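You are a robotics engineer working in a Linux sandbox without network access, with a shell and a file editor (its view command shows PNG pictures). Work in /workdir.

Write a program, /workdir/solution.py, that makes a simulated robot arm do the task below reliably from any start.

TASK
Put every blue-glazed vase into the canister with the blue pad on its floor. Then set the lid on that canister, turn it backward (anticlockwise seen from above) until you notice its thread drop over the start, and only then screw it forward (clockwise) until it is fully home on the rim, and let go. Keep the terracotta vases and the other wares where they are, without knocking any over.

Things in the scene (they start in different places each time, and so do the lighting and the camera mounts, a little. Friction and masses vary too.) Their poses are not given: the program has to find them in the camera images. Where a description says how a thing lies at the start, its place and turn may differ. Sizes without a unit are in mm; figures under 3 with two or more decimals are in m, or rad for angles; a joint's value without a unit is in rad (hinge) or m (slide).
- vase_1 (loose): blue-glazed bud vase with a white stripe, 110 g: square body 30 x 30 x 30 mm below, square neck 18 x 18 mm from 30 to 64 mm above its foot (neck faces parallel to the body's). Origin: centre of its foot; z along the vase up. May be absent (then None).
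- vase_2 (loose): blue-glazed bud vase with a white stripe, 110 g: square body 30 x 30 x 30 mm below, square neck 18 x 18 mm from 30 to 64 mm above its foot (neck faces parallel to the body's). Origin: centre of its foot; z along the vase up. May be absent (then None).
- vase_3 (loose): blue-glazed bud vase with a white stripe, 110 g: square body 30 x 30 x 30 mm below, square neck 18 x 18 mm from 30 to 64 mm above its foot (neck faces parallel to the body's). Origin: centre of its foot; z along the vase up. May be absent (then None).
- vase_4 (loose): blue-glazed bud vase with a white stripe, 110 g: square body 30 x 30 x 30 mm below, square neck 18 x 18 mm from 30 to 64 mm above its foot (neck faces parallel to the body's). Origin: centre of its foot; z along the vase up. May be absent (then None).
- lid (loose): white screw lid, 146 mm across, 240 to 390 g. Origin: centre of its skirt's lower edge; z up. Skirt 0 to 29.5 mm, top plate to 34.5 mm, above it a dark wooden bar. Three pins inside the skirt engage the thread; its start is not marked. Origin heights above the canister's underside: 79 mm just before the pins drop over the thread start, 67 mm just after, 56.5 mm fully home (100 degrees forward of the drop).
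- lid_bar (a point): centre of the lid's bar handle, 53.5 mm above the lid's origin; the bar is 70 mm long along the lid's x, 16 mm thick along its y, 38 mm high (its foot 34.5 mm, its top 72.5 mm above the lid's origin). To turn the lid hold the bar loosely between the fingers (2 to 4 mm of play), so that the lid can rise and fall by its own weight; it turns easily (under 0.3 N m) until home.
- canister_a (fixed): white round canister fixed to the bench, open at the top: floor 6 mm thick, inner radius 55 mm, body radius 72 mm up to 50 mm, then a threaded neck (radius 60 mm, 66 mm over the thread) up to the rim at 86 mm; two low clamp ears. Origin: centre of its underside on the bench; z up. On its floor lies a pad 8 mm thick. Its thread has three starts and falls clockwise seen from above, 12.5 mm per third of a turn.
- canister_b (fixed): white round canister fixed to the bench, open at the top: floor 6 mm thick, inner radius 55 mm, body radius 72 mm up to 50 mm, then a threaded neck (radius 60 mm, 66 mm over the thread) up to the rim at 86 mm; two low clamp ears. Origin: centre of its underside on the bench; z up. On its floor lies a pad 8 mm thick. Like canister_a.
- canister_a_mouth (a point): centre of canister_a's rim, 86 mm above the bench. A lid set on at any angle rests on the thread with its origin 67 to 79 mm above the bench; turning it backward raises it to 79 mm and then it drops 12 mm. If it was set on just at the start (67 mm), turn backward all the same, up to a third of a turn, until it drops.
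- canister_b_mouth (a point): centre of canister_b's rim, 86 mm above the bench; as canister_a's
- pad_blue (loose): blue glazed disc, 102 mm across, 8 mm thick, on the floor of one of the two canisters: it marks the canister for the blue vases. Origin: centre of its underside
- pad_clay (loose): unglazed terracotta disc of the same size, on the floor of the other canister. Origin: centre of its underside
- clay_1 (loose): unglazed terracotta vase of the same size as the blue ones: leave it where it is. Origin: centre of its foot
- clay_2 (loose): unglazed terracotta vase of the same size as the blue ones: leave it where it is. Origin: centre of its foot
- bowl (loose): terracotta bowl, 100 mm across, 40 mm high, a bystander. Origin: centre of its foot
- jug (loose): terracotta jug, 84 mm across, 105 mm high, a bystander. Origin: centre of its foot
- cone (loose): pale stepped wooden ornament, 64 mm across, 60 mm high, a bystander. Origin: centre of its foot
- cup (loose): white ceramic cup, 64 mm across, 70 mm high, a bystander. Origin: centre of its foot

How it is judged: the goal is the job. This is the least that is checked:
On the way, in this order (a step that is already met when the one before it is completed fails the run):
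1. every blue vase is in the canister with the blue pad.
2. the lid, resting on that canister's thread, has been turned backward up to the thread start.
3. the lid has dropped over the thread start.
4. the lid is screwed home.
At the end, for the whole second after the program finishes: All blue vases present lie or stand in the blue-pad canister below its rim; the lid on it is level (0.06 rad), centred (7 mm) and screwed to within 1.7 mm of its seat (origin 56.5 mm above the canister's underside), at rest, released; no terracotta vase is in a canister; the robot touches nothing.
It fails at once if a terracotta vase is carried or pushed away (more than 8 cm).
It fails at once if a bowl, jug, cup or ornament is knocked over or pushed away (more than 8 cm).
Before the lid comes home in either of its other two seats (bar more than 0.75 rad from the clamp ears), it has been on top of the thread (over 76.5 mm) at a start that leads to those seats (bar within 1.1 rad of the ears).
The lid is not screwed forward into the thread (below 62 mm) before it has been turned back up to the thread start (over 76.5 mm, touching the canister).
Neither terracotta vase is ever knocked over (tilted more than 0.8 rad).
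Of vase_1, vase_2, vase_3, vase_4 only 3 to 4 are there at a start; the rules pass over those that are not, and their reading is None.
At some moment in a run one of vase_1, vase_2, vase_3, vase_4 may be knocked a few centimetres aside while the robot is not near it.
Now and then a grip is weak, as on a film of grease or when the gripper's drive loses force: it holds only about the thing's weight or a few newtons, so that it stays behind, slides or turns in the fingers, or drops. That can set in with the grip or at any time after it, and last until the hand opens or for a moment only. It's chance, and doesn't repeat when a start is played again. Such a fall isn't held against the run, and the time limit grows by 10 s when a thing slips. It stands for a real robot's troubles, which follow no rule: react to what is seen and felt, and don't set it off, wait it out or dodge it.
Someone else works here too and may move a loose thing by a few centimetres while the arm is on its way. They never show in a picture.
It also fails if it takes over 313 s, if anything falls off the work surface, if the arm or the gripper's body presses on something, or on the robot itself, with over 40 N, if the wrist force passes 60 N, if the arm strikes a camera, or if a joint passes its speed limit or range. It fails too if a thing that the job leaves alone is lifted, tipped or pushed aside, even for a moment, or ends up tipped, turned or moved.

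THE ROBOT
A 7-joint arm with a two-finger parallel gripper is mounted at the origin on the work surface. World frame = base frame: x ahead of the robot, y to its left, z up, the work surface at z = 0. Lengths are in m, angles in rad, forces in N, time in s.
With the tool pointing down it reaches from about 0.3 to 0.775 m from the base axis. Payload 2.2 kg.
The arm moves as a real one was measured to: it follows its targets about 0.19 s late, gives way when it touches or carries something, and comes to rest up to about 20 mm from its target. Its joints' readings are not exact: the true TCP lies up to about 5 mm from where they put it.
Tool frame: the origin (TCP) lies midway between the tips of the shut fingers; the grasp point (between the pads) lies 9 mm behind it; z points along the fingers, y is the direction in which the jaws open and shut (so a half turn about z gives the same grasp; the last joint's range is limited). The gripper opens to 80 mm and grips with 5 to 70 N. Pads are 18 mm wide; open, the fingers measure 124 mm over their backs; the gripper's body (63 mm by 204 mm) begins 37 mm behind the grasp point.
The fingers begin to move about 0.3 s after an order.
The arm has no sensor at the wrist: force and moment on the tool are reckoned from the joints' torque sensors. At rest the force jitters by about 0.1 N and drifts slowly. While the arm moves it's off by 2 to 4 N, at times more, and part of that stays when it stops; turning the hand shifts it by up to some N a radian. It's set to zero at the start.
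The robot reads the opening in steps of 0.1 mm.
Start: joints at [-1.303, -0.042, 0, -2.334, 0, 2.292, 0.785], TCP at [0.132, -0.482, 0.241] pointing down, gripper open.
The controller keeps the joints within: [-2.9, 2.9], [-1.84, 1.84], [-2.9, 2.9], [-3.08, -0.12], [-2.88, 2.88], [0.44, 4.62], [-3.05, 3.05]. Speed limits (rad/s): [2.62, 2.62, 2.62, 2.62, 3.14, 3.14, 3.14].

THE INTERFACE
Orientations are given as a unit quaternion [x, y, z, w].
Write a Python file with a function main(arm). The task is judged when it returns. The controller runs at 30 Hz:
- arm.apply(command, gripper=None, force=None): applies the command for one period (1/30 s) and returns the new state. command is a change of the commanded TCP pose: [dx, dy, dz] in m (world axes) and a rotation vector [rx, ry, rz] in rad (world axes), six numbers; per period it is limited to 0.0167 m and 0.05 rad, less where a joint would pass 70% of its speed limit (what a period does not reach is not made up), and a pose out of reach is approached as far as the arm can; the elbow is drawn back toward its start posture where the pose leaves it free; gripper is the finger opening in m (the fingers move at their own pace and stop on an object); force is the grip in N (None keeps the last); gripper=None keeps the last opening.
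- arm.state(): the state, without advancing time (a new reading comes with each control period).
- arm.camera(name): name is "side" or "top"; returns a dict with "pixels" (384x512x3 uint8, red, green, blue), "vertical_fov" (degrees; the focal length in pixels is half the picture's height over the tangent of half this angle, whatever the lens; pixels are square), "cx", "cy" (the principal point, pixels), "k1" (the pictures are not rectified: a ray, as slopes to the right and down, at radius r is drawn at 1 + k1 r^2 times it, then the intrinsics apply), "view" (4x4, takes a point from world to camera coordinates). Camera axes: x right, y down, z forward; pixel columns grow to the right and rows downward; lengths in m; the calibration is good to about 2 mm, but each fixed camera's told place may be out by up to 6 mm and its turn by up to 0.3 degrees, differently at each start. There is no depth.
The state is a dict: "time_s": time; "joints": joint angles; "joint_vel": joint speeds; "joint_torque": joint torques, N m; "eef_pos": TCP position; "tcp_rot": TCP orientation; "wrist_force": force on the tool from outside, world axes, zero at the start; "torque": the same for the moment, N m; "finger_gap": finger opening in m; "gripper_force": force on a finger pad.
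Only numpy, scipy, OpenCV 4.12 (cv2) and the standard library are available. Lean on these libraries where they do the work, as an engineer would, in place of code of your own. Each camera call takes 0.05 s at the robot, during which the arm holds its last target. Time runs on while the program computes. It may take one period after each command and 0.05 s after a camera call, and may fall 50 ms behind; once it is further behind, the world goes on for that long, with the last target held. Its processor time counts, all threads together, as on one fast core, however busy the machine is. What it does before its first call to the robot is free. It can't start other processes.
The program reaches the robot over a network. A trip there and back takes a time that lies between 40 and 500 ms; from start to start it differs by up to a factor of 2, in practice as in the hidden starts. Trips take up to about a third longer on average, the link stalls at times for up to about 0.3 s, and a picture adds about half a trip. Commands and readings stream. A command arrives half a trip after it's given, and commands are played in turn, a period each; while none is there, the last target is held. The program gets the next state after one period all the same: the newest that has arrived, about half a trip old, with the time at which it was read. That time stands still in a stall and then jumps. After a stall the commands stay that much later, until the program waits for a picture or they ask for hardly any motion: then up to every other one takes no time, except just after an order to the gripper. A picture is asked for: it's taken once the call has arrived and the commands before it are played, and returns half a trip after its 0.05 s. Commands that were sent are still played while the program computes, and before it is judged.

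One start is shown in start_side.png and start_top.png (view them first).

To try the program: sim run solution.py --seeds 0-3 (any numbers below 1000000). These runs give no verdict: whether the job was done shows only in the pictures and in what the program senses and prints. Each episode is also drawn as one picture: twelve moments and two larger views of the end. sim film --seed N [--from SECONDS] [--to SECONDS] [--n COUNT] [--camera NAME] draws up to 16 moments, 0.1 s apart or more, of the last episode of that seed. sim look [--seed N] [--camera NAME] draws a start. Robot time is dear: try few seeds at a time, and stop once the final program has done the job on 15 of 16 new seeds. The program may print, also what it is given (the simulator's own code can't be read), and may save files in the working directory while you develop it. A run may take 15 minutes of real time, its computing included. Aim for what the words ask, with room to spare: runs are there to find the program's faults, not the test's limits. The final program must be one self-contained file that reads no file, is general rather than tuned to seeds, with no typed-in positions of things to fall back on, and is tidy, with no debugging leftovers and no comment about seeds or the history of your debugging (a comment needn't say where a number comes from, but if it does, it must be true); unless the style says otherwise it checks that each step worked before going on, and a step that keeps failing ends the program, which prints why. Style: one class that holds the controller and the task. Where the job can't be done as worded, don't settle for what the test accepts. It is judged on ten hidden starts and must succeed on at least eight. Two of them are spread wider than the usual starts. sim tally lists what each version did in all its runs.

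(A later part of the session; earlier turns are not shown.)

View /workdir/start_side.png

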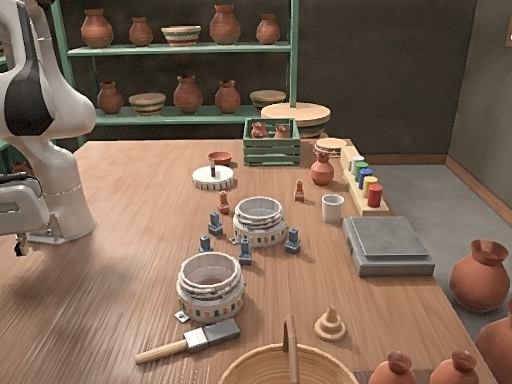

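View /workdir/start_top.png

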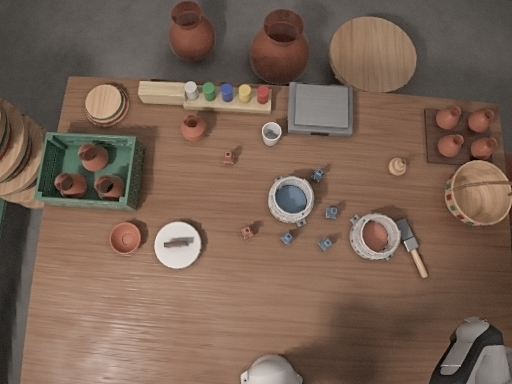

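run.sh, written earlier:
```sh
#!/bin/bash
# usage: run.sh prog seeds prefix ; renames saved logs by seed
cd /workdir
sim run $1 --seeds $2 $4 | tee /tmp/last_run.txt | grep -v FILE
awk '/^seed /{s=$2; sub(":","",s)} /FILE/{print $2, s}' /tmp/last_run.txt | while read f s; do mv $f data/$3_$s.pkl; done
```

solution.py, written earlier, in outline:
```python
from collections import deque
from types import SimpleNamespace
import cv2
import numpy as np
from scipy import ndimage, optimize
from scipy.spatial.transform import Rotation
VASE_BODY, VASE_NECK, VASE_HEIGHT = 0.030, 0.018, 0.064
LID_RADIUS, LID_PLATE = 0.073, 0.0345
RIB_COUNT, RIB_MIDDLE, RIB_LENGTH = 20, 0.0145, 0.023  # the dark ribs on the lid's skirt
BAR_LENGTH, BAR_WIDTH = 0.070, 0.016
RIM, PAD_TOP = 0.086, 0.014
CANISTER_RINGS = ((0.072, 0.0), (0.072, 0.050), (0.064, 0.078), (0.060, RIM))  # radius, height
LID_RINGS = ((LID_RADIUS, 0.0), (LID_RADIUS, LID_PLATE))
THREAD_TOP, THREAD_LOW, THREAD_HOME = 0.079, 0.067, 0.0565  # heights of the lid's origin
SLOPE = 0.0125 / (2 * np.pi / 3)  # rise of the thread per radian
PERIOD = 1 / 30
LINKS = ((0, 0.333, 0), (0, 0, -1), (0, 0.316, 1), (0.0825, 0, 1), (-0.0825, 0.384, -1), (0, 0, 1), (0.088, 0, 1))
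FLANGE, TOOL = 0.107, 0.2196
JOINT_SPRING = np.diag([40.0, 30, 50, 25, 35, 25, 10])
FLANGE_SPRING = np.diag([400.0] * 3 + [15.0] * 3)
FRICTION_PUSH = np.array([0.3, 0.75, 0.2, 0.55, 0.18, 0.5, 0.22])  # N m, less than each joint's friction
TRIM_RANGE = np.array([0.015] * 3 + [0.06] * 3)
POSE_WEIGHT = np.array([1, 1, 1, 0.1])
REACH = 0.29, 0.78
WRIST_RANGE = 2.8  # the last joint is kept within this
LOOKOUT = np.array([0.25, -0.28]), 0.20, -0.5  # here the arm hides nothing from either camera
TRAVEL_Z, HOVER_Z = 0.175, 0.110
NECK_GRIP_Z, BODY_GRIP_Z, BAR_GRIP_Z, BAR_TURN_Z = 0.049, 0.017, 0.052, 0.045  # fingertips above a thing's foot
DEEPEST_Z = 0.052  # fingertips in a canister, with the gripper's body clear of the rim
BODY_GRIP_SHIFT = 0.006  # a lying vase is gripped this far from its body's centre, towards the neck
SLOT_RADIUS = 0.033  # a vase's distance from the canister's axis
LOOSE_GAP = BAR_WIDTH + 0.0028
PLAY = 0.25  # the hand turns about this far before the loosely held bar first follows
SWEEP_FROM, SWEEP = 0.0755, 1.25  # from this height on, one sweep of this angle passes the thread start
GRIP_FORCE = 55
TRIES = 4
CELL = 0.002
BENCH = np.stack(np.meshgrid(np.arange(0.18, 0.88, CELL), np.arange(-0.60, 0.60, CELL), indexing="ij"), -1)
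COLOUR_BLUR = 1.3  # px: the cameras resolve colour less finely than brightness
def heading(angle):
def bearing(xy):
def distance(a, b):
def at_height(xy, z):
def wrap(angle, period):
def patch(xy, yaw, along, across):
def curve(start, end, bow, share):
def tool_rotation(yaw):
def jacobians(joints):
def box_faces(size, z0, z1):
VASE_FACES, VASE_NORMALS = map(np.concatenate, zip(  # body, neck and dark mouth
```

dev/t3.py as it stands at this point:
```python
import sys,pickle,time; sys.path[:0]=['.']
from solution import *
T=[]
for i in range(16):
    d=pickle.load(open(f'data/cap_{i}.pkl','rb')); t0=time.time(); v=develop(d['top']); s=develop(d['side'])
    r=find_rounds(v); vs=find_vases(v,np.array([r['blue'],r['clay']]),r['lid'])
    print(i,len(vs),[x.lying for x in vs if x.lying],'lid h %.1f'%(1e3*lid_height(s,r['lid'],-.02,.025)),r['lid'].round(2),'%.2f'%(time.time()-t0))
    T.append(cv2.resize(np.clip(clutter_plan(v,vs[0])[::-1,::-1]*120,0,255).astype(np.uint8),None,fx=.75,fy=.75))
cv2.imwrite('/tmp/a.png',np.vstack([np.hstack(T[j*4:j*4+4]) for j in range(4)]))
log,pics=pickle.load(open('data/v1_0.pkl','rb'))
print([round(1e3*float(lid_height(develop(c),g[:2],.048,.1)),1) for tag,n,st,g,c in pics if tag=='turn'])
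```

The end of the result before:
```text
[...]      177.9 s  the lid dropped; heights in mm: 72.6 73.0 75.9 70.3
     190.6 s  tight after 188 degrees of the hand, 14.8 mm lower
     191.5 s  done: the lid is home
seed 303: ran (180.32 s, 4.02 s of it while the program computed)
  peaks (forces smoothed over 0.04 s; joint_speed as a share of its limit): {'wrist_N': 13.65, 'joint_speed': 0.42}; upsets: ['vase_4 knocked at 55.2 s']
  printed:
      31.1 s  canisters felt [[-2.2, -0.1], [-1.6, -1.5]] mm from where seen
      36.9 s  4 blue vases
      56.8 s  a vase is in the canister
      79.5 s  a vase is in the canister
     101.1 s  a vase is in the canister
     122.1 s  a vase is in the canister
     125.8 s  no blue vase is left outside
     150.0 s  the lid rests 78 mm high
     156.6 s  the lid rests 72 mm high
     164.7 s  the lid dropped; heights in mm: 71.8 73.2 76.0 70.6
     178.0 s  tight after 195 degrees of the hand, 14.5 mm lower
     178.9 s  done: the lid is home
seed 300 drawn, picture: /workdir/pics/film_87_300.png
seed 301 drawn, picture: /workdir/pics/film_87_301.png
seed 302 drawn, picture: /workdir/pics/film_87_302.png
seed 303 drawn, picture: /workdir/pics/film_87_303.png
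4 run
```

```bash
cd /workdir && cat dev/cap.py dev/run.sh; sim look --seed 301 --camera top
```

View /workdir/pics/film_87_301.png

```text
import numpy as np, pickle, time, os
def main(arm):
    out={'s':arm.state()}
    for n in ('top','side'):
        out[n]=arm.camera(n)
    f='data/tmp_%d.pkl'%time.time_ns()
    print('FILE',f)
    pickle.dump(out,open(f,'wb'))
#!/bin/bash
# usage: run.sh prog seeds prefix ; renames saved logs by seed
cd /workdir
sim run $1 --seeds $2 $4 | tee /tmp/last_run.txt | grep -v FILE
awk '/^seed /{s=$2; sub(":","",s)} /FILE/{print $2, s}' /tmp/last_run.txt | while read f s; do mv $f data/$3_$s.pkl; done
picture: /workdir/pics/look_1.png
```

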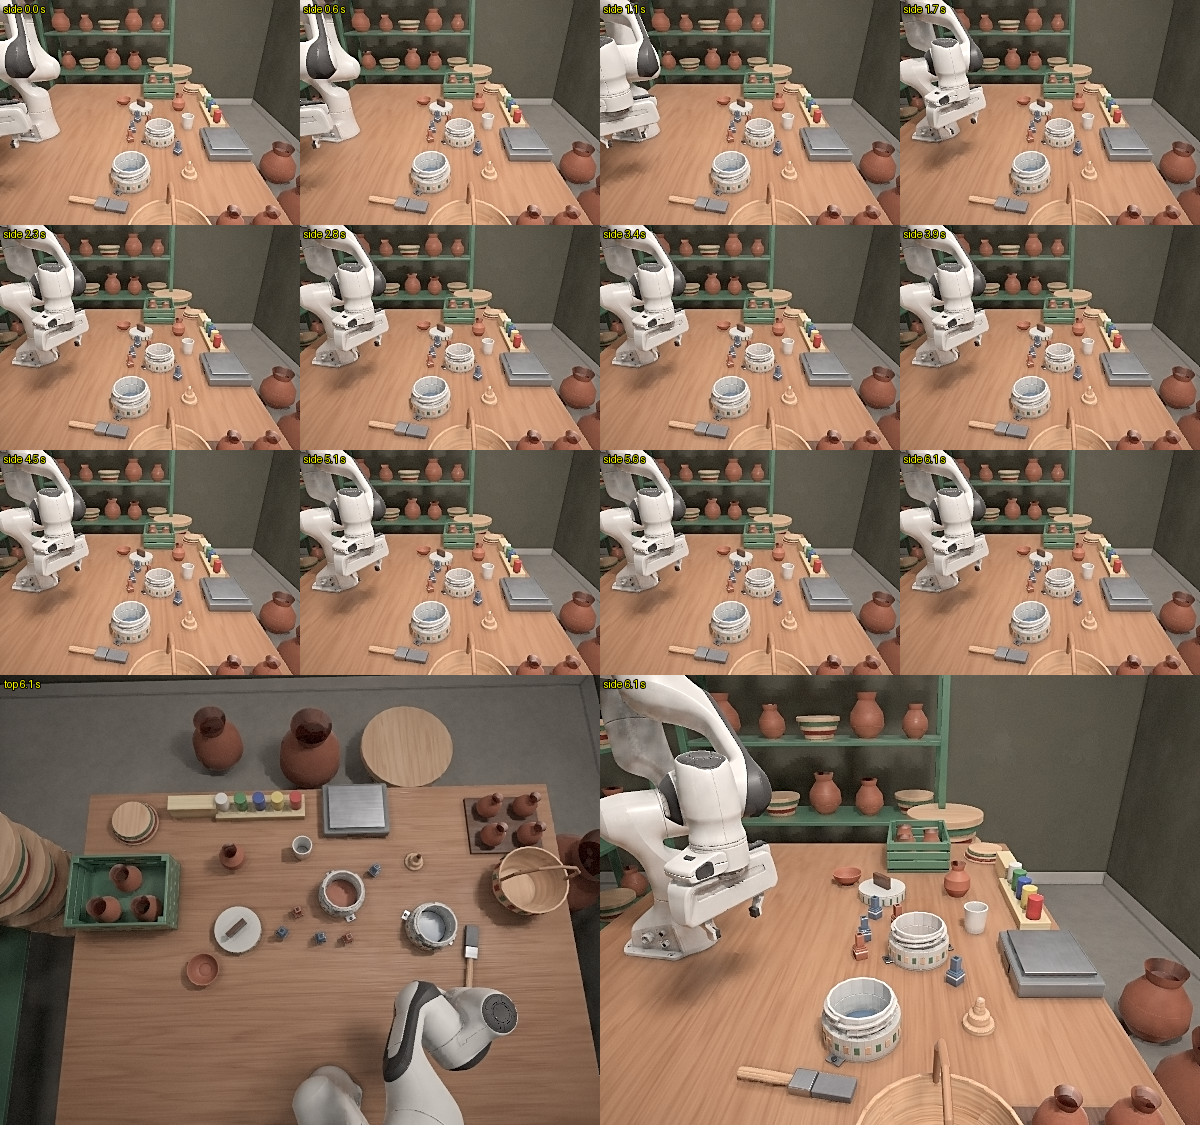

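```bash
cd /workdir && dev/run.sh dev/cap.py 301 cap >/dev/null; dev/run.sh dev/cap.py 400-459 cap | tail -1; cat > dev/t10.py <<'E'
import sys,pickle,glob; sys.path[:0]=['.']
from solution import *
rows=[]
for fn in sorted(glob.glob('data/cap_*.pkl'),key=lambda f:int(f[9:-4])):
    view=develop(pickle.load(open(fn,'rb'))['top'])
    tint = plan_view(view, view.tint, 0.045)
    bench = np.median(tint)
    pale = np.clip((tint - bench) / -bench, 0, 0.7)
    score = ring_mean(pale, 0.056, 0.070) - ring_mean(pale, 0.080, 0.092)
    middle = (ring_mean(tint, 0.020, 0.036) - ring_mean(tint, 0.056, 0.066)) / -bench
    o=fn[9:-4]+' %s'%sorted(find_rounds(view))[:0]+str(len(find_rounds(view)))
    for cell in peaks(score,0.12,0.25):
        xy,sh=fit_round(view,BENCH[cell],CANISTER_RINGS); xl,sl=fit_round(view,BENCH[cell],LID_RINGS)
        angles = np.radians(np.arange(0,180,3))
        spots = np.array([patch(xl, a, np.linspace(-0.032, 0.032, 17), [-0.005, 0, 0.005]) for a in angles])
        pixels = np.concatenate([project(view, at_height(spots, z)) for z in (0.045, 0.058, 0.070)], 1)
        p = (sample(view.tint, pixels) + 0.3 * sample(view.shade, pixels)).mean((1, 2))
        o+=' | s%.2f m%5.2f c%.2f l%.2f b%.2f'%(score[cell],middle[cell],sh,sl,np.median(p)-p.min())
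    print(o)
E
OMP_NUM_THREADS=1 python3 dev/t10.py
```

```text
60 run
0 []3 | s0.62 m-0.94 c0.93 l0.94 b0.01 | s0.62 m-0.13 c0.81 l0.85 b0.20 | s0.60 m 0.67 c0.81 l0.74 b0.01
1 []3 | s0.66 m-0.06 c0.76 l0.86 b0.18 | s0.60 m-0.96 c0.92 l0.94 b0.02 | s0.54 m 0.64 c0.74 l0.71 b0.01
2 []3 | s0.67 m-0.07 c0.82 l0.90 b0.22 | s0.59 m-0.98 c0.83 l0.85 b0.02 | s0.55 m 0.71 c0.83 l0.67 b0.01
3 []3 | s0.65 m-0.08 c0.69 l0.93 b0.22 | s0.63 m 0.82 c0.74 l0.81 b0.02 | s0.51 m-0.94 c0.71 l0.69 b0.03
4 []3 | s0.69 m-0.06 c0.93 l1.00 b0.20 | s0.61 m-1.01 c0.92 l0.81 b0.02 | s0.59 m 0.59 c0.79 l0.68 b0.02
5 []3 | s0.66 m-0.25 c0.74 l1.00 b0.18 | s0.62 m-1.23 c0.82 l0.83 b0.01 | s0.61 m 0.92 c0.93 l0.93 b0.02
6 []3 | s0.67 m-0.06 c0.76 l1.00 b0.19 | s0.62 m 0.56 c0.85 l0.85 b0.00 | s0.61 m-0.93 c0.85 l0.71 b0.01
7 []3 | s0.64 m-0.16 c0.58 l0.85 b0.16 | s0.62 m-1.18 c0.81 l0.85 b0.01 | s0.48 m 0.73 c0.65 l0.71 b0.01 | s0.27 m-1.08 c0.57 l0.51 b0.03
8 []3 | s0.69 m-0.12 c0.61 l0.93 b0.21 | s0.63 m 0.76 c0.83 l0.86 b0.02 | s0.62 m-1.04 c0.79 l0.79 b0.01 | s0.25 m-1.04 c0.32 l0.40 b0.03
9 []3 | s0.65 m-0.22 c0.78 l1.00 b0.24 | s0.59 m-0.99 c0.83 l0.83 b0.03 | s0.59 m 0.75 c0.79 l0.82 b0.02
10 []3 | s0.64 m-0.07 c0.75 l0.86 b0.17 | s0.62 m-0.97 c0.85 l0.85 b0.00 | s0.58 m 0.52 c0.93 l0.74 b0.01
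11 []3 | s0.64 m-0.07 c0.83 l0.92 b0.18 | s0.64 m 0.73 c0.75 l0.79 b0.01 | s0.61 m-0.89 c0.79 l0.71 b0.02 | s0.25 m-0.64 c0.49 l0.40 b0.04
12 []3 | s0.69 m-0.05 c0.72 l0.94 b0.16 | s0.64 m-0.97 c0.85 l0.85 b0.03 | s0.52 m 0.68 c0.81 l0.85 b0.01
13 []3 | s0.66 m-0.14 c0.68 l1.00 b0.16 | s0.61 m-0.98 c0.82 l0.85 b0.01 | s0.47 m 0.61 c0.82 l0.82 b0.01
14 []3 | s0.66 m-0.08 c0.86 l0.94 b0.17 | s0.57 m-1.14 c0.79 l0.88 b0.08 | s0.51 m 0.73 c0.76 l0.79 b0.02
15 []3 | s0.62 m-0.99 c0.93 l0.93 b0.01 | s0.55 m 0.57 c0.74 l0.82 b0.01 | s0.55 m-0.10 c0.71 l0.69 b0.18
16 []3 | s0.69 m-0.12 c0.92 l1.00 b0.24 | s0.61 m 0.72 c0.89 l0.93 b0.01 | s0.59 m-0.87 c0.89 l0.90 b0.01
17 []3 | s0.63 m 0.83 c0.76 l0.78 b0.00 | s0.59 m-1.10 c0.85 l0.78 b0.05 | s0.58 m-0.10 c0.82 l0.85 b0.13
18 []3 | s0.68 m-0.11 c0.78 l0.94 b0.18 | s0.61 m 0.67 c0.82 l0.83 b0.00 | s0.59 m-1.12 c0.83 l0.85 b0.01
19 []3 | s0.68 m-0.11 c0.97 l1.00 b0.15 | s0.64 m-1.01 c0.85 l0.88 b0.01 | s0.57 m 0.69 c0.85 l0.85 b0.01
20 []3 | s0.63 m-1.12 c0.83 l0.83 b0.01 | s0.63 m 0.82 c0.83 l0.83 b0.00 | s0.63 m-0.13 c0.68 l0.97 b0.12
21 []3 | s0.68 m-0.16 c0.64 l0.97 b0.21 | s0.56 m 0.57 c0.81 l0.89 b0.02 | s0.53 m-0.83 c0.79 l0.81 b0.04
22 []3 | s0.68 m-0.10 c0.72 l0.96 b0.17 | s0.60 m 0.77 c0.79 l0.83 b0.02 | s0.55 m-1.01 c0.67 l0.81 b0.03 | s0.28 m-0.80 c0.38 l0.42 b0.11
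23 []3 | s0.62 m-1.05 c0.85 l0.92 b0.04 | s0.61 m-0.10 c0.92 l0.92 b0.17 | s0.45 m 0.65 c0.50 l0.58 b0.02 | s0.26 m-1.05 c0.35 l0.38 b0.06
24 []3 | s0.66 m-0.09 c0.81 l0.97 b0.19 | s0.61 m 0.72 c0.82 l0.72 b0.02 | s0.58 m-0.73 c0.75 l0.85 b0.06
25 []3 | s0.65 m-0.13 c0.97 l1.00 b0.20 | s0.56 m-0.85 c0.69 l0.79 b0.05 | s0.49 m 0.53 c0.79 l0.75 b0.02 | s0.26 m-0.65 c0.38 l0.42 b0.10
26 []3 | s0.66 m-0.09 c0.76 l1.00 b0.16 | s0.58 m 0.67 c0.81 l0.62 b0.01 | s0.56 m-0.89 c0.76 l0.72 b0.05 | s0.27 m-0.84 c0.43 l0.35 b0.06
27 []3 | s0.60 m 0.80 c0.64 l0.72 b0.02 | s0.59 m-0.93 c0.75 l0.74 b0.01 | s0.59 m-0.11 c0.89 l0.94 b0.15 | s0.30 m-0.79 c0.33 l0.44 b0.16
28 []3 | s0.69 m-0.07 c0.99 l1.00 b0.20 | s0.64 m-1.01 c0.86 l0.86 b0.01 | s0.63 m 0.73 c0.89 l0.93 b0.02 | s0.26 m-0.54 c0.35 l0.39 b0.06
29 []3 | s0.69 m-0.08 c0.74 l0.92 b0.18 | s0.64 m 0.80 c0.81 l0.86 b0.02 | s0.58 m-1.04 c0.75 l0.83 b0.03 | s0.26 m-0.82 c0.33 l0.35 b0.17
30 []3 | s0.63 m 0.54 c0.82 l0.85 b0.02 | s0.61 m-0.86 c0.78 l0.81 b0.04 | s0.60 m-0.08 c0.88 l0.81 b0.14
31 []3 | s0.69 m-0.13 c0.92 l1.00 b0.22 | s0.59 m 0.69 c0.81 l0.81 b0.01 | s0.54 m-1.07 c0.76 l0.82 b0.06
32 []3 | s0.68 m-0.08 c0.81 l0.88 b0.19 | s0.61 m-1.00 c0.72 l0.81 b0.03 | s0.52 m 0.74 c0.75 l0.75 b0.00
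33 []3 | s0.67 m-0.09 c0.61 l0.96 b0.18 | s0.64 m 0.76 c0.82 l0.85 b0.01 | s0.56 m-0.88 c0.86 l0.88 b0.03
34 []3 | s0.62 m-0.91 c0.85 l0.86 b0.02 | s0.60 m-0.09 c0.69 l0.89 b0.16 | s0.59 m 0.44 c0.89 l0.90 b0.02 | s0.26 m-0.73 c0.29 l0.43 b0.06
35 []3 | s0.66 m-0.16 c0.64 l0.96 b0.19 | s0.58 m-0.95 c0.83 l0.90 b0.03 | s0.58 m 0.59 c0.86 l0.85 b0.02 | s0.29 m-0.44 c0.42 l0.39 b0.00
36 []3 | s0.61 m-0.08 c0.54 l0.89 b0.21 | s0.60 m 0.54 c0.82 l0.86 b0.02 | s0.35 m-0.57 c0.50 l0.62 b0.03 | s0.28 m-0.71 c0.32 l0.43 b0.07
37 []3 | s0.64 m-0.10 c0.92 l0.97 b0.29 | s0.62 m 0.81 c0.83 l0.72 b0.02 | s0.61 m-1.09 c0.85 l0.82 b0.02
38 []3 | s0.64 m 0.63 c0.78 l0.76 b0.02 | s0.62 m-0.11 c0.76 l0.86 b0.10 | s0.58 m-0.83 c0.85 l0.86 b0.04 | s0.27 m-0.71 c0.35 l0.29 b0.13
39 []3 | s0.63 m 0.69 c0.82 l0.85 b0.00 | s0.62 m-0.12 c0.92 l0.94 b0.21 | s0.57 m-0.99 c0.67 l0.69 b0.10 | s0.26 m-0.92 c0.38 l0.35 b0.11
40 []3 | s0.68 m-0.08 c0.72 l0.93 b0.22 | s0.62 m-0.94 c0.76 l0.79 b0.03 | s0.59 m 0.56 c0.75 l0.69 b0.01
41 []3 | s0.61 m-0.91 c0.76 l0.83 b0.04 | s0.55 m-0.11 c0.68 l0.93 b0.10 | s0.40 m 0.39 c0.65 l0.71 b0.03
42 []3 | s0.62 m 0.47 c0.85 l0.85 b0.02 | s0.60 m-0.86 c0.79 l0.89 b0.02 | s0.54 m-0.05 c0.76 l0.88 b0.17 | s0.26 m-0.60 c0.32 l0.50 b0.07
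43 []3 | s0.69 m-0.12 c1.00 l1.00 b0.16 | s0.63 m 0.81 c0.81 l0.82 b0.01 | s0.58 m-0.99 c0.81 l0.82 b0.03
44 []3 | s0.68 m-0.08 c0.82 l0.85 b0.23 | s0.57 m 0.78 c0.82 l0.67 b0.02 | s0.57 m-0.98 c0.69 l0.74 b0.04 | s0.26 m-0.66 c0.29 l0.47 b0.10
45 []3 | s0.66 m-0.11 c0.75 l0.93 b0.20 | s0.58 m 0.71 c0.83 l0.75 b0.01 | s0.55 m-0.90 c0.86 l0.76 b0.03 | s0.27 m-0.93 c0.51 l0.42 b0.02
46 []3 | s0.67 m-0.12 c0.88 l1.00 b0.18 | s0.63 m-1.17 c0.92 l0.85 b0.02 | s0.55 m 0.51 c0.78 l0.65 b0.01 | s0.28 m-1.37 c0.35 l0.33 b0.06
47 []3 | s0.65 m-0.10 c0.89 l0.93 b0.13 | s0.60 m 0.79 c0.68 l0.68 b0.03 | s0.59 m-1.08 c0.79 l0.68 b0.01
301 []2 | s0.69 m-0.10 c0.92 l0.96 b0.21 | s0.59 m-1.04 c0.74 l0.83 b0.03 | s0.48 m 0.20 c0.58 l0.72 b0.02
400 []3 | s0.67 m-0.08 c0.78 l0.75 b0.15 | s0.63 m 0.66 c0.83 l0.83 b0.00 | s0.53 m-0.72 c0.76 l0.82 b0.06
401 []3 | s0.63 m-0.11 c0.71 l0.82 b0.14 | s0.59 m-0.95 c0.78 l0.83 b0.02 | s0.47 m 0.41 c0.88 l0.75 b0.01
402 []3 | s0.64 m-0.11 c0.93 l0.94 b0.17 | s0.60 m-1.03 c0.83 l0.79 b0.02 | s0.59 m 0.66 c0.85 l0.83 b0.01
403 []3 | s0.62 m-0.95 c0.68 l0.79 b0.00 | s0.54 m-0.06 c0.88 l0.93 b0.24 | s0.49 m 0.51 c0.79 l0.79 b0.02 | s0.25 m-0.71 c0.18 l0.43 b0.04
404 []3 | s0.67 m-0.18 c0.71 l1.00 b0.14 | s0.64 m 0.80 c0.81 l0.81 b0.01 | s0.60 m-0.92 c0.81 l0.85 b0.01
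405 []3 | s0.64 m-0.07 c0.79 l0.94 b0.21 | s0.63 m 0.78 c0.82 l0.89 b0.01 | s0.57 m-1.06 c0.83 l0.83 b0.01
406 []3 | s0.67 m-0.07 c0.96 l1.00 b0.18 | s0.62 m-0.94 c0.88 l0.92 b0.02 | s0.59 m 0.60 c0.81 l0.83 b0.02 | s0.27 m-0.66 c0.38 l0.50 b0.10
407 []3 | s0.68 m-0.11 c0.57 l0.92 b0.16 | s0.60 m 0.68 c0.79 l0.81 b0.01 | s0.57 m-1.03 c0.76 l0.88 b0.02 | s0.26 m-0.78 c0.29 l0.44 b0.09
408 []3 | s0.54 m-0.11 c0.85 l0.90 b0.14 | s0.52 m-0.90 c0.61 l0.67 b0.04 | s0.49 m 0.53 c0.76 l0.64 b0.03 | s0.29 m-0.96 c0.38 l0.36 b0.07
409 []3 | s0.68 m-0.14 c0.75 l0.93 b0.29 | s0.60 m 0.79 c0.74 l0.79 b0.01 | s0.57 m-1.10 c0.92 l0.71 b0.01 | s0.26 m-0.92 c0.39 l0.31 b0.03
410 []3 | s0.68 m-0.05 c0.81 l1.00 b0.20 | s0.59 m 0.78 c0.90 l0.92 b0.01 | s0.49 m-0.74 c0.78 l0.78 b0.01
411 []3 | s0.67 m-0.11 c0.76 l0.97 b0.17 | s0.62 m 0.54 c0.83 l0.83 b0.01 | s0.60 m-0.95 c0.72 l0.81 b0.03
412 []3 | s0.66 m-0.09 c0.65 l0.89 b0.16 | s0.62 m 0.83 c0.88 l0.85 b0.01 | s0.56 m-1.01 c0.82 l0.58 b0.04
413 []3 | s0.69 m-0.06 c0.89 l0.93 b0.17 | s0.60 m-1.02 c0.81 l0.85 b0.02 | s0.55 m 0.65 c0.72 l0.67 b0.02 | s0.25 m-0.68 c0.29 l0.38 b0.12
414 []3 | s0.66 m-0.08 c0.71 l1.00 b0.17 | s0.63 m-0.92 c0.88 l0.88 b0.01 | s0.62 m 0.48 c0.89 l0.89 b0.02 | s0.27 m-0.56 c0.33 l0.46 b0.06
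415 []3 | s0.62 m-1.05 c0.83 l0.86 b0.01 | s0.59 m 0.81 c0.82 l0.86 b0.00 | s0.54 m-0.12 c0.67 l0.96 b0.13
416 []3 | s0.64 m 0.68 c0.82 l0.85 b0.01 | s0.64 m-0.15 c0.47 l0.71 b0.21 | s0.57 m-1.04 c0.75 l0.76 b0.02
417 []3 | s0.65 m-0.09 c0.76 l1.00 b0.18 | s0.59 m-0.98 c0.81 l0.78 b0.02 | s0.53 m 0.50 c0.83 l0.62 b0.01
418 []3 | s0.69 m-0.09 c0.89 l0.92 b0.19 | s0.59 m 0.63 c0.83 l0.82 b0.01 | s0.53 m-0.95 c0.71 l0.74 b0.06 | s0.26 m-0.73 c0.29 l0.40 b0.05
419 []3 | s0.66 m-0.10 c0.74 l0.92 b0.16 | s0.60 m-1.06 c0.75 l0.82 b0.01 | s0.27 m 0.26 c0.61 l0.69 b0.02
420 []3 | s0.69 m-0.14 c0.61 l0.96 b0.19 | s0.62 m-1.13 c0.76 l0.82 b0.03 | s0.54 m 0.69 c0.68 l0.75 b0.02 | s0.29 m-1.14 c0.50 l0.43 b0.11
421 []3 | s0.67 m-0.07 c0.88 l1.00 b0.19 | s0.58 m 0.70 c0.78 l0.83 b0.02 | s0.57 m-0.99 c0.82 l0.72 b0.04 | s0.27 m-0.80 c0.38 l0.28 b0.05
422 []3 | s0.68 m-0.16 c0.92 l1.00 b0.15 | s0.60 m-1.18 c0.83 l0.85 b0.01 | s0.57 m 0.65 c0.88 l0.86 b0.01
423 []3 | s0.65 m-0.09 c0.92 l0.99 b0.15 | s0.63 m-1.02 c0.83 l0.85 b0.01 | s0.53 m 0.73 c0.74 l0.85 b0.02
424 []3 | s0.67 m-0.14 c0.75 l0.99 b0.14 | s0.63 m 0.77 c0.82 l0.85 b0.03 | s0.60 m-1.03 c0.75 l0.83 b0.03
425 []3 | s0.67 m-0.10 c0.75 l1.00 b0.15 | s0.60 m-0.88 c0.85 l0.94 b0.01 | s0.54 m 0.42 c0.85 l0.83 b0.02 | s0.25 m-0.53 c0.26 l0.46 b0.08
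426 []2 | s0.65 m-0.08 c0.71 l0.83 b0.19 | s0.60 m-0.91 c0.72 l0.78 b0.02 | s0.51 m 0.24 c0.58 l0.69 b0.03
427 []3 | s0.66 m-0.09 c0.85 l0.94 b0.20 | s0.62 m 0.74 c0.79 l0.82 b0.02 | s0.61 m-0.95 c0.83 l0.89 b0.02 | s0.26 m-0.59 c0.46 l0.38 b0.06
428 []3 | s0.59 m-0.05 c0.85 l0.90 b0.22 | s0.59 m-1.21 c0.65 l0.68 b0.03 | s0.57 m 0.76 c0.71 l0.72 b0.02 | s0.26 m-0.93 c0.26 l0.39 b0.06
429 []3 | s0.66 m-0.14 c0.93 l0.99 b0.18 | s0.60 m 0.62 c0.85 l0.85 b0.01 | s0.55 m-0.95 c0.67 l0.74 b0.04 | s0.25 m-0.29 c0.35 l0.26 b0.06
430 []3 | s0.67 m-0.14 c0.88 l1.00 b0.20 | s0.62 m 0.63 c0.78 l0.82 b0.01 | s0.54 m-1.00 c0.85 l0.85 b0.00
431 []3 | s0.68 m-0.05 c0.97 l0.97 b0.23 | s0.64 m 0.71 c0.82 l0.86 b0.02 | s0.61 m-0.97 c0.83 l0.88 b0.04
432 []3 | s0.66 m-0.09 c0.97 l1.00 b0.19 | s0.61 m-1.05 c0.85 l0.86 b0.02 | s0.56 m 0.55 c0.88 l0.86 b0.01
433 []3 | s0.67 m-0.09 c0.83 l0.92 b0.16 | s0.60 m-0.91 c0.76 l0.75 b0.03 | s0.58 m 0.74 c0.68 l0.71 b0.01
434 []3 | s0.67 m-0.11 c0.93 l0.94 b0.18 | s0.63 m 0.61 c0.81 l0.85 b0.01 | s0.59 m-0.99 c0.65 l0.76 b0.04 | s0.26 m-0.60 c0.25 l0.44 b0.05
435 []3 | s0.64 m-0.03 c0.96 l0.99 b0.21 | s0.61 m 0.72 c0.86 l0.93 b0.02 | s0.60 m-0.81 c0.56 l0.68 b0.06 | s0.27 m-0.81 c0.25 l0.42 b0.05
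436 []3 | s0.59 m 0.52 c0.88 l0.86 b0.02 | s0.58 m-0.08 c0.79 l0.89 b0.17 | s0.57 m-0.94 c0.79 l0.82 b0.00
437 []3 | s0.68 m-0.11 c0.85 l0.92 b0.22 | s0.63 m-1.05 c0.90 l0.89 b0.03 | s0.47 m 0.47 c0.67 l0.72 b0.02
438 []3 | s0.68 m-0.08 c0.68 l0.82 b0.20 | s0.61 m-1.20 c0.85 l0.83 b0.01 | s0.59 m 0.63 c0.85 l0.79 b0.01
439 []3 | s0.69 m-0.06 c0.81 l1.00 b0.19 | s0.62 m-1.00 c0.82 l0.83 b0.03 | s0.59 m 0.54 c0.82 l0.82 b0.01
440 []3 | s0.68 m-0.08 c0.89 l0.97 b0.12 | s0.55 m-0.99 c0.71 l0.79 b0.02 | s0.55 m 0.64 c0.78 l0.67 b0.02 | s0.26 m-0.85 c0.53 l0.61 b0.04
441 []3 | s0.58 m-0.84 c0.79 l0.90 b0.01 | s0.55 m 0.63 c0.69 l0.71 b0.02 | s0.51 m-0.12 c0.74 l0.83 b0.12 | s0.26 m-0.58 c0.33 l0.40 b0.11
442 []3 | s0.61 m-1.05 c0.88 l0.94 b0.03 | s0.60 m-0.08 c0.83 l0.90 b0.16 | s0.55 m 0.74 c0.86 l0.60 b0.02 | s0.26 m-1.01 c0.38 l0.39 b0.03
443 []3 | s0.63 m-0.06 c0.62 l0.90 b0.18 | s0.61 m 0.59 c0.85 l0.85 b0.01 | s0.59 m-0.82 c0.90 l0.90 b0.02
444 []3 | s0.65 m-0.06 c0.64 l0.90 b0.15 | s0.64 m-1.03 c0.86 l0.86 b0.02 | s0.61 m 0.52 c0.88 l0.88 b0.01 | s0.25 m-0.88 c0.25 l0.42 b0.12
445 []3 | s0.68 m-0.12 c0.62 l0.96 b0.16 | s0.56 m-1.06 c0.61 l0.67 b0.02 | s0.55 m 0.54 c0.72 l0.81 b0.01
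446 []3 | s0.69 m-0.07 c0.90 l0.97 b0.20 | s0.60 m-0.96 c0.81 l0.83 b0.05 | s0.53 m 0.74 c0.82 l0.57 b0.01 | s0.25 m-0.78 c0.39 l0.46 b0.05
447 []3 | s0.68 m-0.06 c0.82 l0.90 b0.18 | s0.62 m 0.78 c0.83 l0.88 b0.02 | s0.59 m-0.95 c0.75 l0.82 b0.01 | s0.28 m-0.96 c0.42 l0.46 b0.10
448 []3 | s0.66 m-0.07 c0.68 l0.96 b0.16 | s0.64 m 0.70 c0.79 l0.83 b0.00 | s0.59 m-0.98 c0.71 l0.72 b0.04 | s0.25 m-0.54 c0.42 l0.35 b0.08
449 []2 | s0.65 m-0.10 c0.85 l0.94 b0.13 | s0.46 m-0.74 c0.76 l0.86 b0.04 | s0.36 m 0.22 c0.54 l0.62 b0.04
450 []3 | s0.61 m-0.08 c0.79 l0.90 b0.17 | s0.56 m-0.93 c0.65 l0.71 b0.02 | s0.56 m 0.45 c0.78 l0.62 b0.02
451 []3 | s0.66 m-0.11 c0.82 l0.97 b0.28 | s0.59 m 0.78 c0.69 l0.74 b0.02 | s0.54 m-0.93 c0.74 l0.76 b0.03 | s0.27 m-0.77 c0.22 l0.38 b0.05
452 []3 | s0.58 m 0.61 c0.79 l0.82 b0.02 | s0.54 m-0.06 c0.68 l0.85 b0.19 | s0.48 m-0.75 c0.92 l0.75 b0.01
453 []3 | s0.64 m-0.09 c0.72 l0.99 b0.17 | s0.64 m 0.40 c0.85 l0.89 b0.01 | s0.61 m-0.89 c0.86 l0.83 b0.01
454 []3 | s0.63 m-1.05 c0.81 l0.83 b0.01 | s0.63 m-0.13 c0.58 l0.71 b0.12 | s0.54 m 0.59 c0.82 l0.79 b0.01
455 []3 | s0.68 m-0.06 c0.65 l0.93 b0.18 | s0.55 m-1.05 c0.67 l0.69 b0.04 | s0.55 m 0.73 c0.69 l0.76 b0.02 | s0.28 m-0.95 c0.31 l0.40 b0.07
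456 []3 | s0.64 m-0.07 c0.78 l0.82 b0.24 | s0.60 m 0.78 c0.76 l0.82 b0.01 | s0.53 m-0.87 c0.68 l0.61 b0.06
457 []3 | s0.68 m-0.20 c0.61 l0.93 b0.21 | s0.60 m 0.69 c0.86 l0.86 b0.01 | s0.59 m-1.04 c0.83 l0.85 b0.02 | s0.26 m-0.90 c0.43 l0.42 b0.06
458 []3 | s0.69 m-0.14 c0.78 l1.00 b0.20 | s0.64 m-1.01 c0.92 l0.94 b0.02 | s0.59 m 0.81 c0.78 l0.74 b0.01
459 []3 | s0.68 m-0.06 c0.82 l0.96 b0.21 | s0.62 m-0.95 c0.86 l0.86 b0.01 | s0.57 m 0.65 c0.82 l0.72 b0.01 | s0.25 m-0.82 c0.39 l0.38 b0.03
```

```bash
cd /workdir && cat > /tmp/v.py <<'E'
import sys,pickle; sys.path[:0]=['.']
from solution import *
T=[]
for n in sys.argv[1:]:
    d=pickle.load(open(f'data/cap_{n}.pkl','rb')); im=np.asarray(d['top']['pixels'])[110:290,100:460,::-1]
    im=cv2.resize(im,None,fx=2.2,fy=2.2,interpolation=cv2.INTER_CUBIC); cv2.putText(im,n,(5,20),0,0.7,(0,255,255),2); T.append(im)
if len(T)%2: T.append(T[0]*0)
cv2.imwrite('/tmp/a.png',np.vstack([np.hstack(T[i:i+2]) for i in range(0,len(T),2)]))
E
python3 /tmp/v.py 301 419 426 449 36 41; OMP_NUM_THREADS=1 python3 - <<'E'
import sys,pickle; sys.path[:0]=['.']
from solution import *
from multiprocessing import Pool
def f(n):
    v=develop(pickle.load(open(f'data/cap_{n}.pkl','rb'))['top']); r=find_rounds(v)
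    if len(r)<3: return f'{n}:-'
    vs=find_vases(v,np.array([r['blue'],r['clay']]),r['lid']); return f'{n}:{len(vs)}'+'L'*sum(x.lying for x in vs)
print(*Pool(4).map(f,range(400,460)))
E
```

View /tmp/a.png

```text
400:3 401:4 402:4 403:3 404:4 405:3 406:3 407:4 408:4 409:3 410:3 411:4 412:3 413:4 414:4 415:4 416:4 417:3 418:4 419:3 420:4 421:4 422:3 423:3 424:4 425:3 426:- 427:3 428:4 429:3 430:4 431:4 432:3 433:4 434:4 435:4 436:4 437:4 438:4 439:4 440:3 441:4 442:4 443:3 444:4 445:3 446:3 447:3 448:4 449:- 450:4 451:3 452:3 453:3 454:3 455:4 456:3 457:4 458:3 459:4
```

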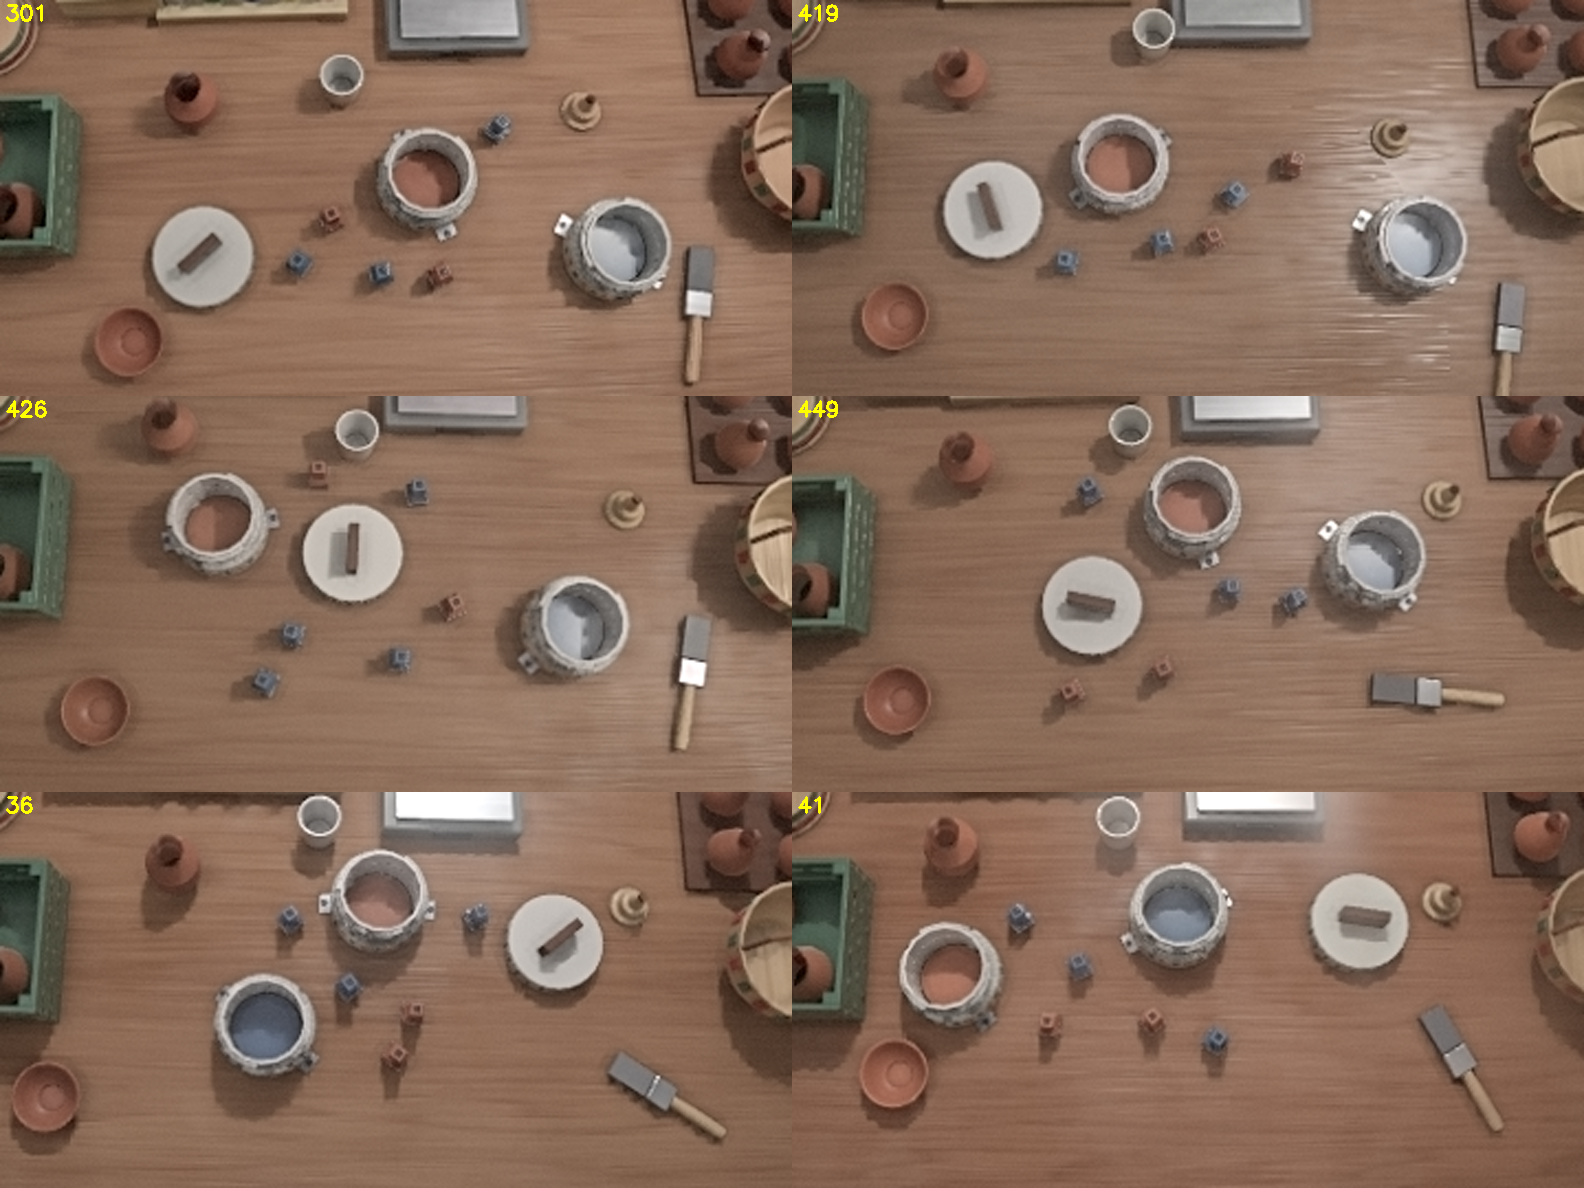

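```bash
cd /workdir && cat > dev/t11.py <<'E'
import sys,pickle,glob; sys.path[:0]=['.']
from solution import *
from multiprocessing import Pool
def f(fn):
    view=develop(pickle.load(open(fn,'rb'))['top'])
    tint = plan_view(view, view.tint, 0.045)
    bench = np.median(tint)
    pale = np.clip((tint - bench) / -bench, 0, 0.7)
    ring = ring_mean(pale, 0.056, 0.070)
    score = ring - ring_mean(pale, 0.080, 0.092)
    middle = (ring_mean(tint, 0.020, 0.036) - ring_mean(tint, 0.056, 0.066)) / -bench
    R=[]
    for cell in peaks(score,0.12,0.10):
        m=middle[cell]; xy,sh=fit_round(view,BENCH[cell],LID_RINGS if -0.4<m<0.08 else CANISTER_RINGS)
        R.append((fn[9:-4],score[cell],ring[cell],m,sh,*BENCH[cell]))
    R.sort(key=lambda r:-r[1]-r[2]); return R
A=Pool(4).map(f,glob.glob('data/cap_*.pkl'))
T=[r for R in A for r in R[:3]]; F=[r for R in A for r in R[3:]]
p=lambda L:[print(r[0],np.round(r[1:],2)) for r in L]
print('true low ring');p(sorted(T,key=lambda r:r[2])[:5]);print('true low share');p(sorted(T,key=lambda r:r[4])[:5])
print('false high ring');p(sorted(F,key=lambda r:-r[2])[:10]);print('false high share');p(sorted(F,key=lambda r:-r[4])[:6])
E
OMP_NUM_THREADS=1 python3 dev/t11.py
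```

```text
true low ring
408 [ 0.52  0.66 -0.9   0.61  0.63 -0.3 ]
441 [ 0.58  0.67 -0.84  0.79  0.52 -0.22]
434 [ 0.59  0.68 -0.99  0.65  0.4  -0.26]
443 [ 0.59  0.68 -0.82  0.9   0.54 -0.21]
15 [ 0.62  0.68 -0.99  0.93  0.58  0.28]
true low share
36 [ 0.35  0.7  -0.57  0.5   0.68 -0.01]
23 [ 0.45  0.69  0.65  0.5   0.63 -0.23]
449 [ 0.36  0.69  0.22  0.54  0.58 -0.3 ]
435 [ 0.6   0.7  -0.81  0.56  0.59  0.36]
426 [ 0.51  0.69  0.24  0.58  0.48 -0.29]
false high ring
40 [ 0.24  0.63 -0.93  0.28  0.55  0.54]
27 [ 0.3   0.63 -0.79  0.33  0.57  0.53]
301 [ 0.25  0.61 -1.15  0.21  0.56  0.54]
446 [ 0.25  0.61 -0.78  0.39  0.56  0.53]
23 [ 0.26  0.61 -1.05  0.35  0.56  0.53]
451 [ 0.27  0.6  -0.77  0.22  0.56  0.53]
405 [ 0.2   0.6  -1.15  0.39  0.55  0.54]
44 [ 0.26  0.59 -0.66  0.29  0.56  0.53]
3 [ 0.24  0.59 -0.52  0.42  0.56  0.53]
428 [ 0.26  0.59 -0.93  0.26  0.55  0.53]
false high share
417 [0.17 0.18 0.15 0.71 0.73 0.07]
42 [ 0.19  0.21 -0.12  0.62  0.42 -0.47]
416 [ 0.13  0.28 -0.09  0.62  0.68 -0.09]
455 [ 0.14  0.16 -0.18  0.61  0.49 -0.01]
445 [ 0.25  0.51 -0.94  0.6   0.55  0.55]
15 [ 0.11  0.26 -0.11  0.6   0.55  0.45]
```

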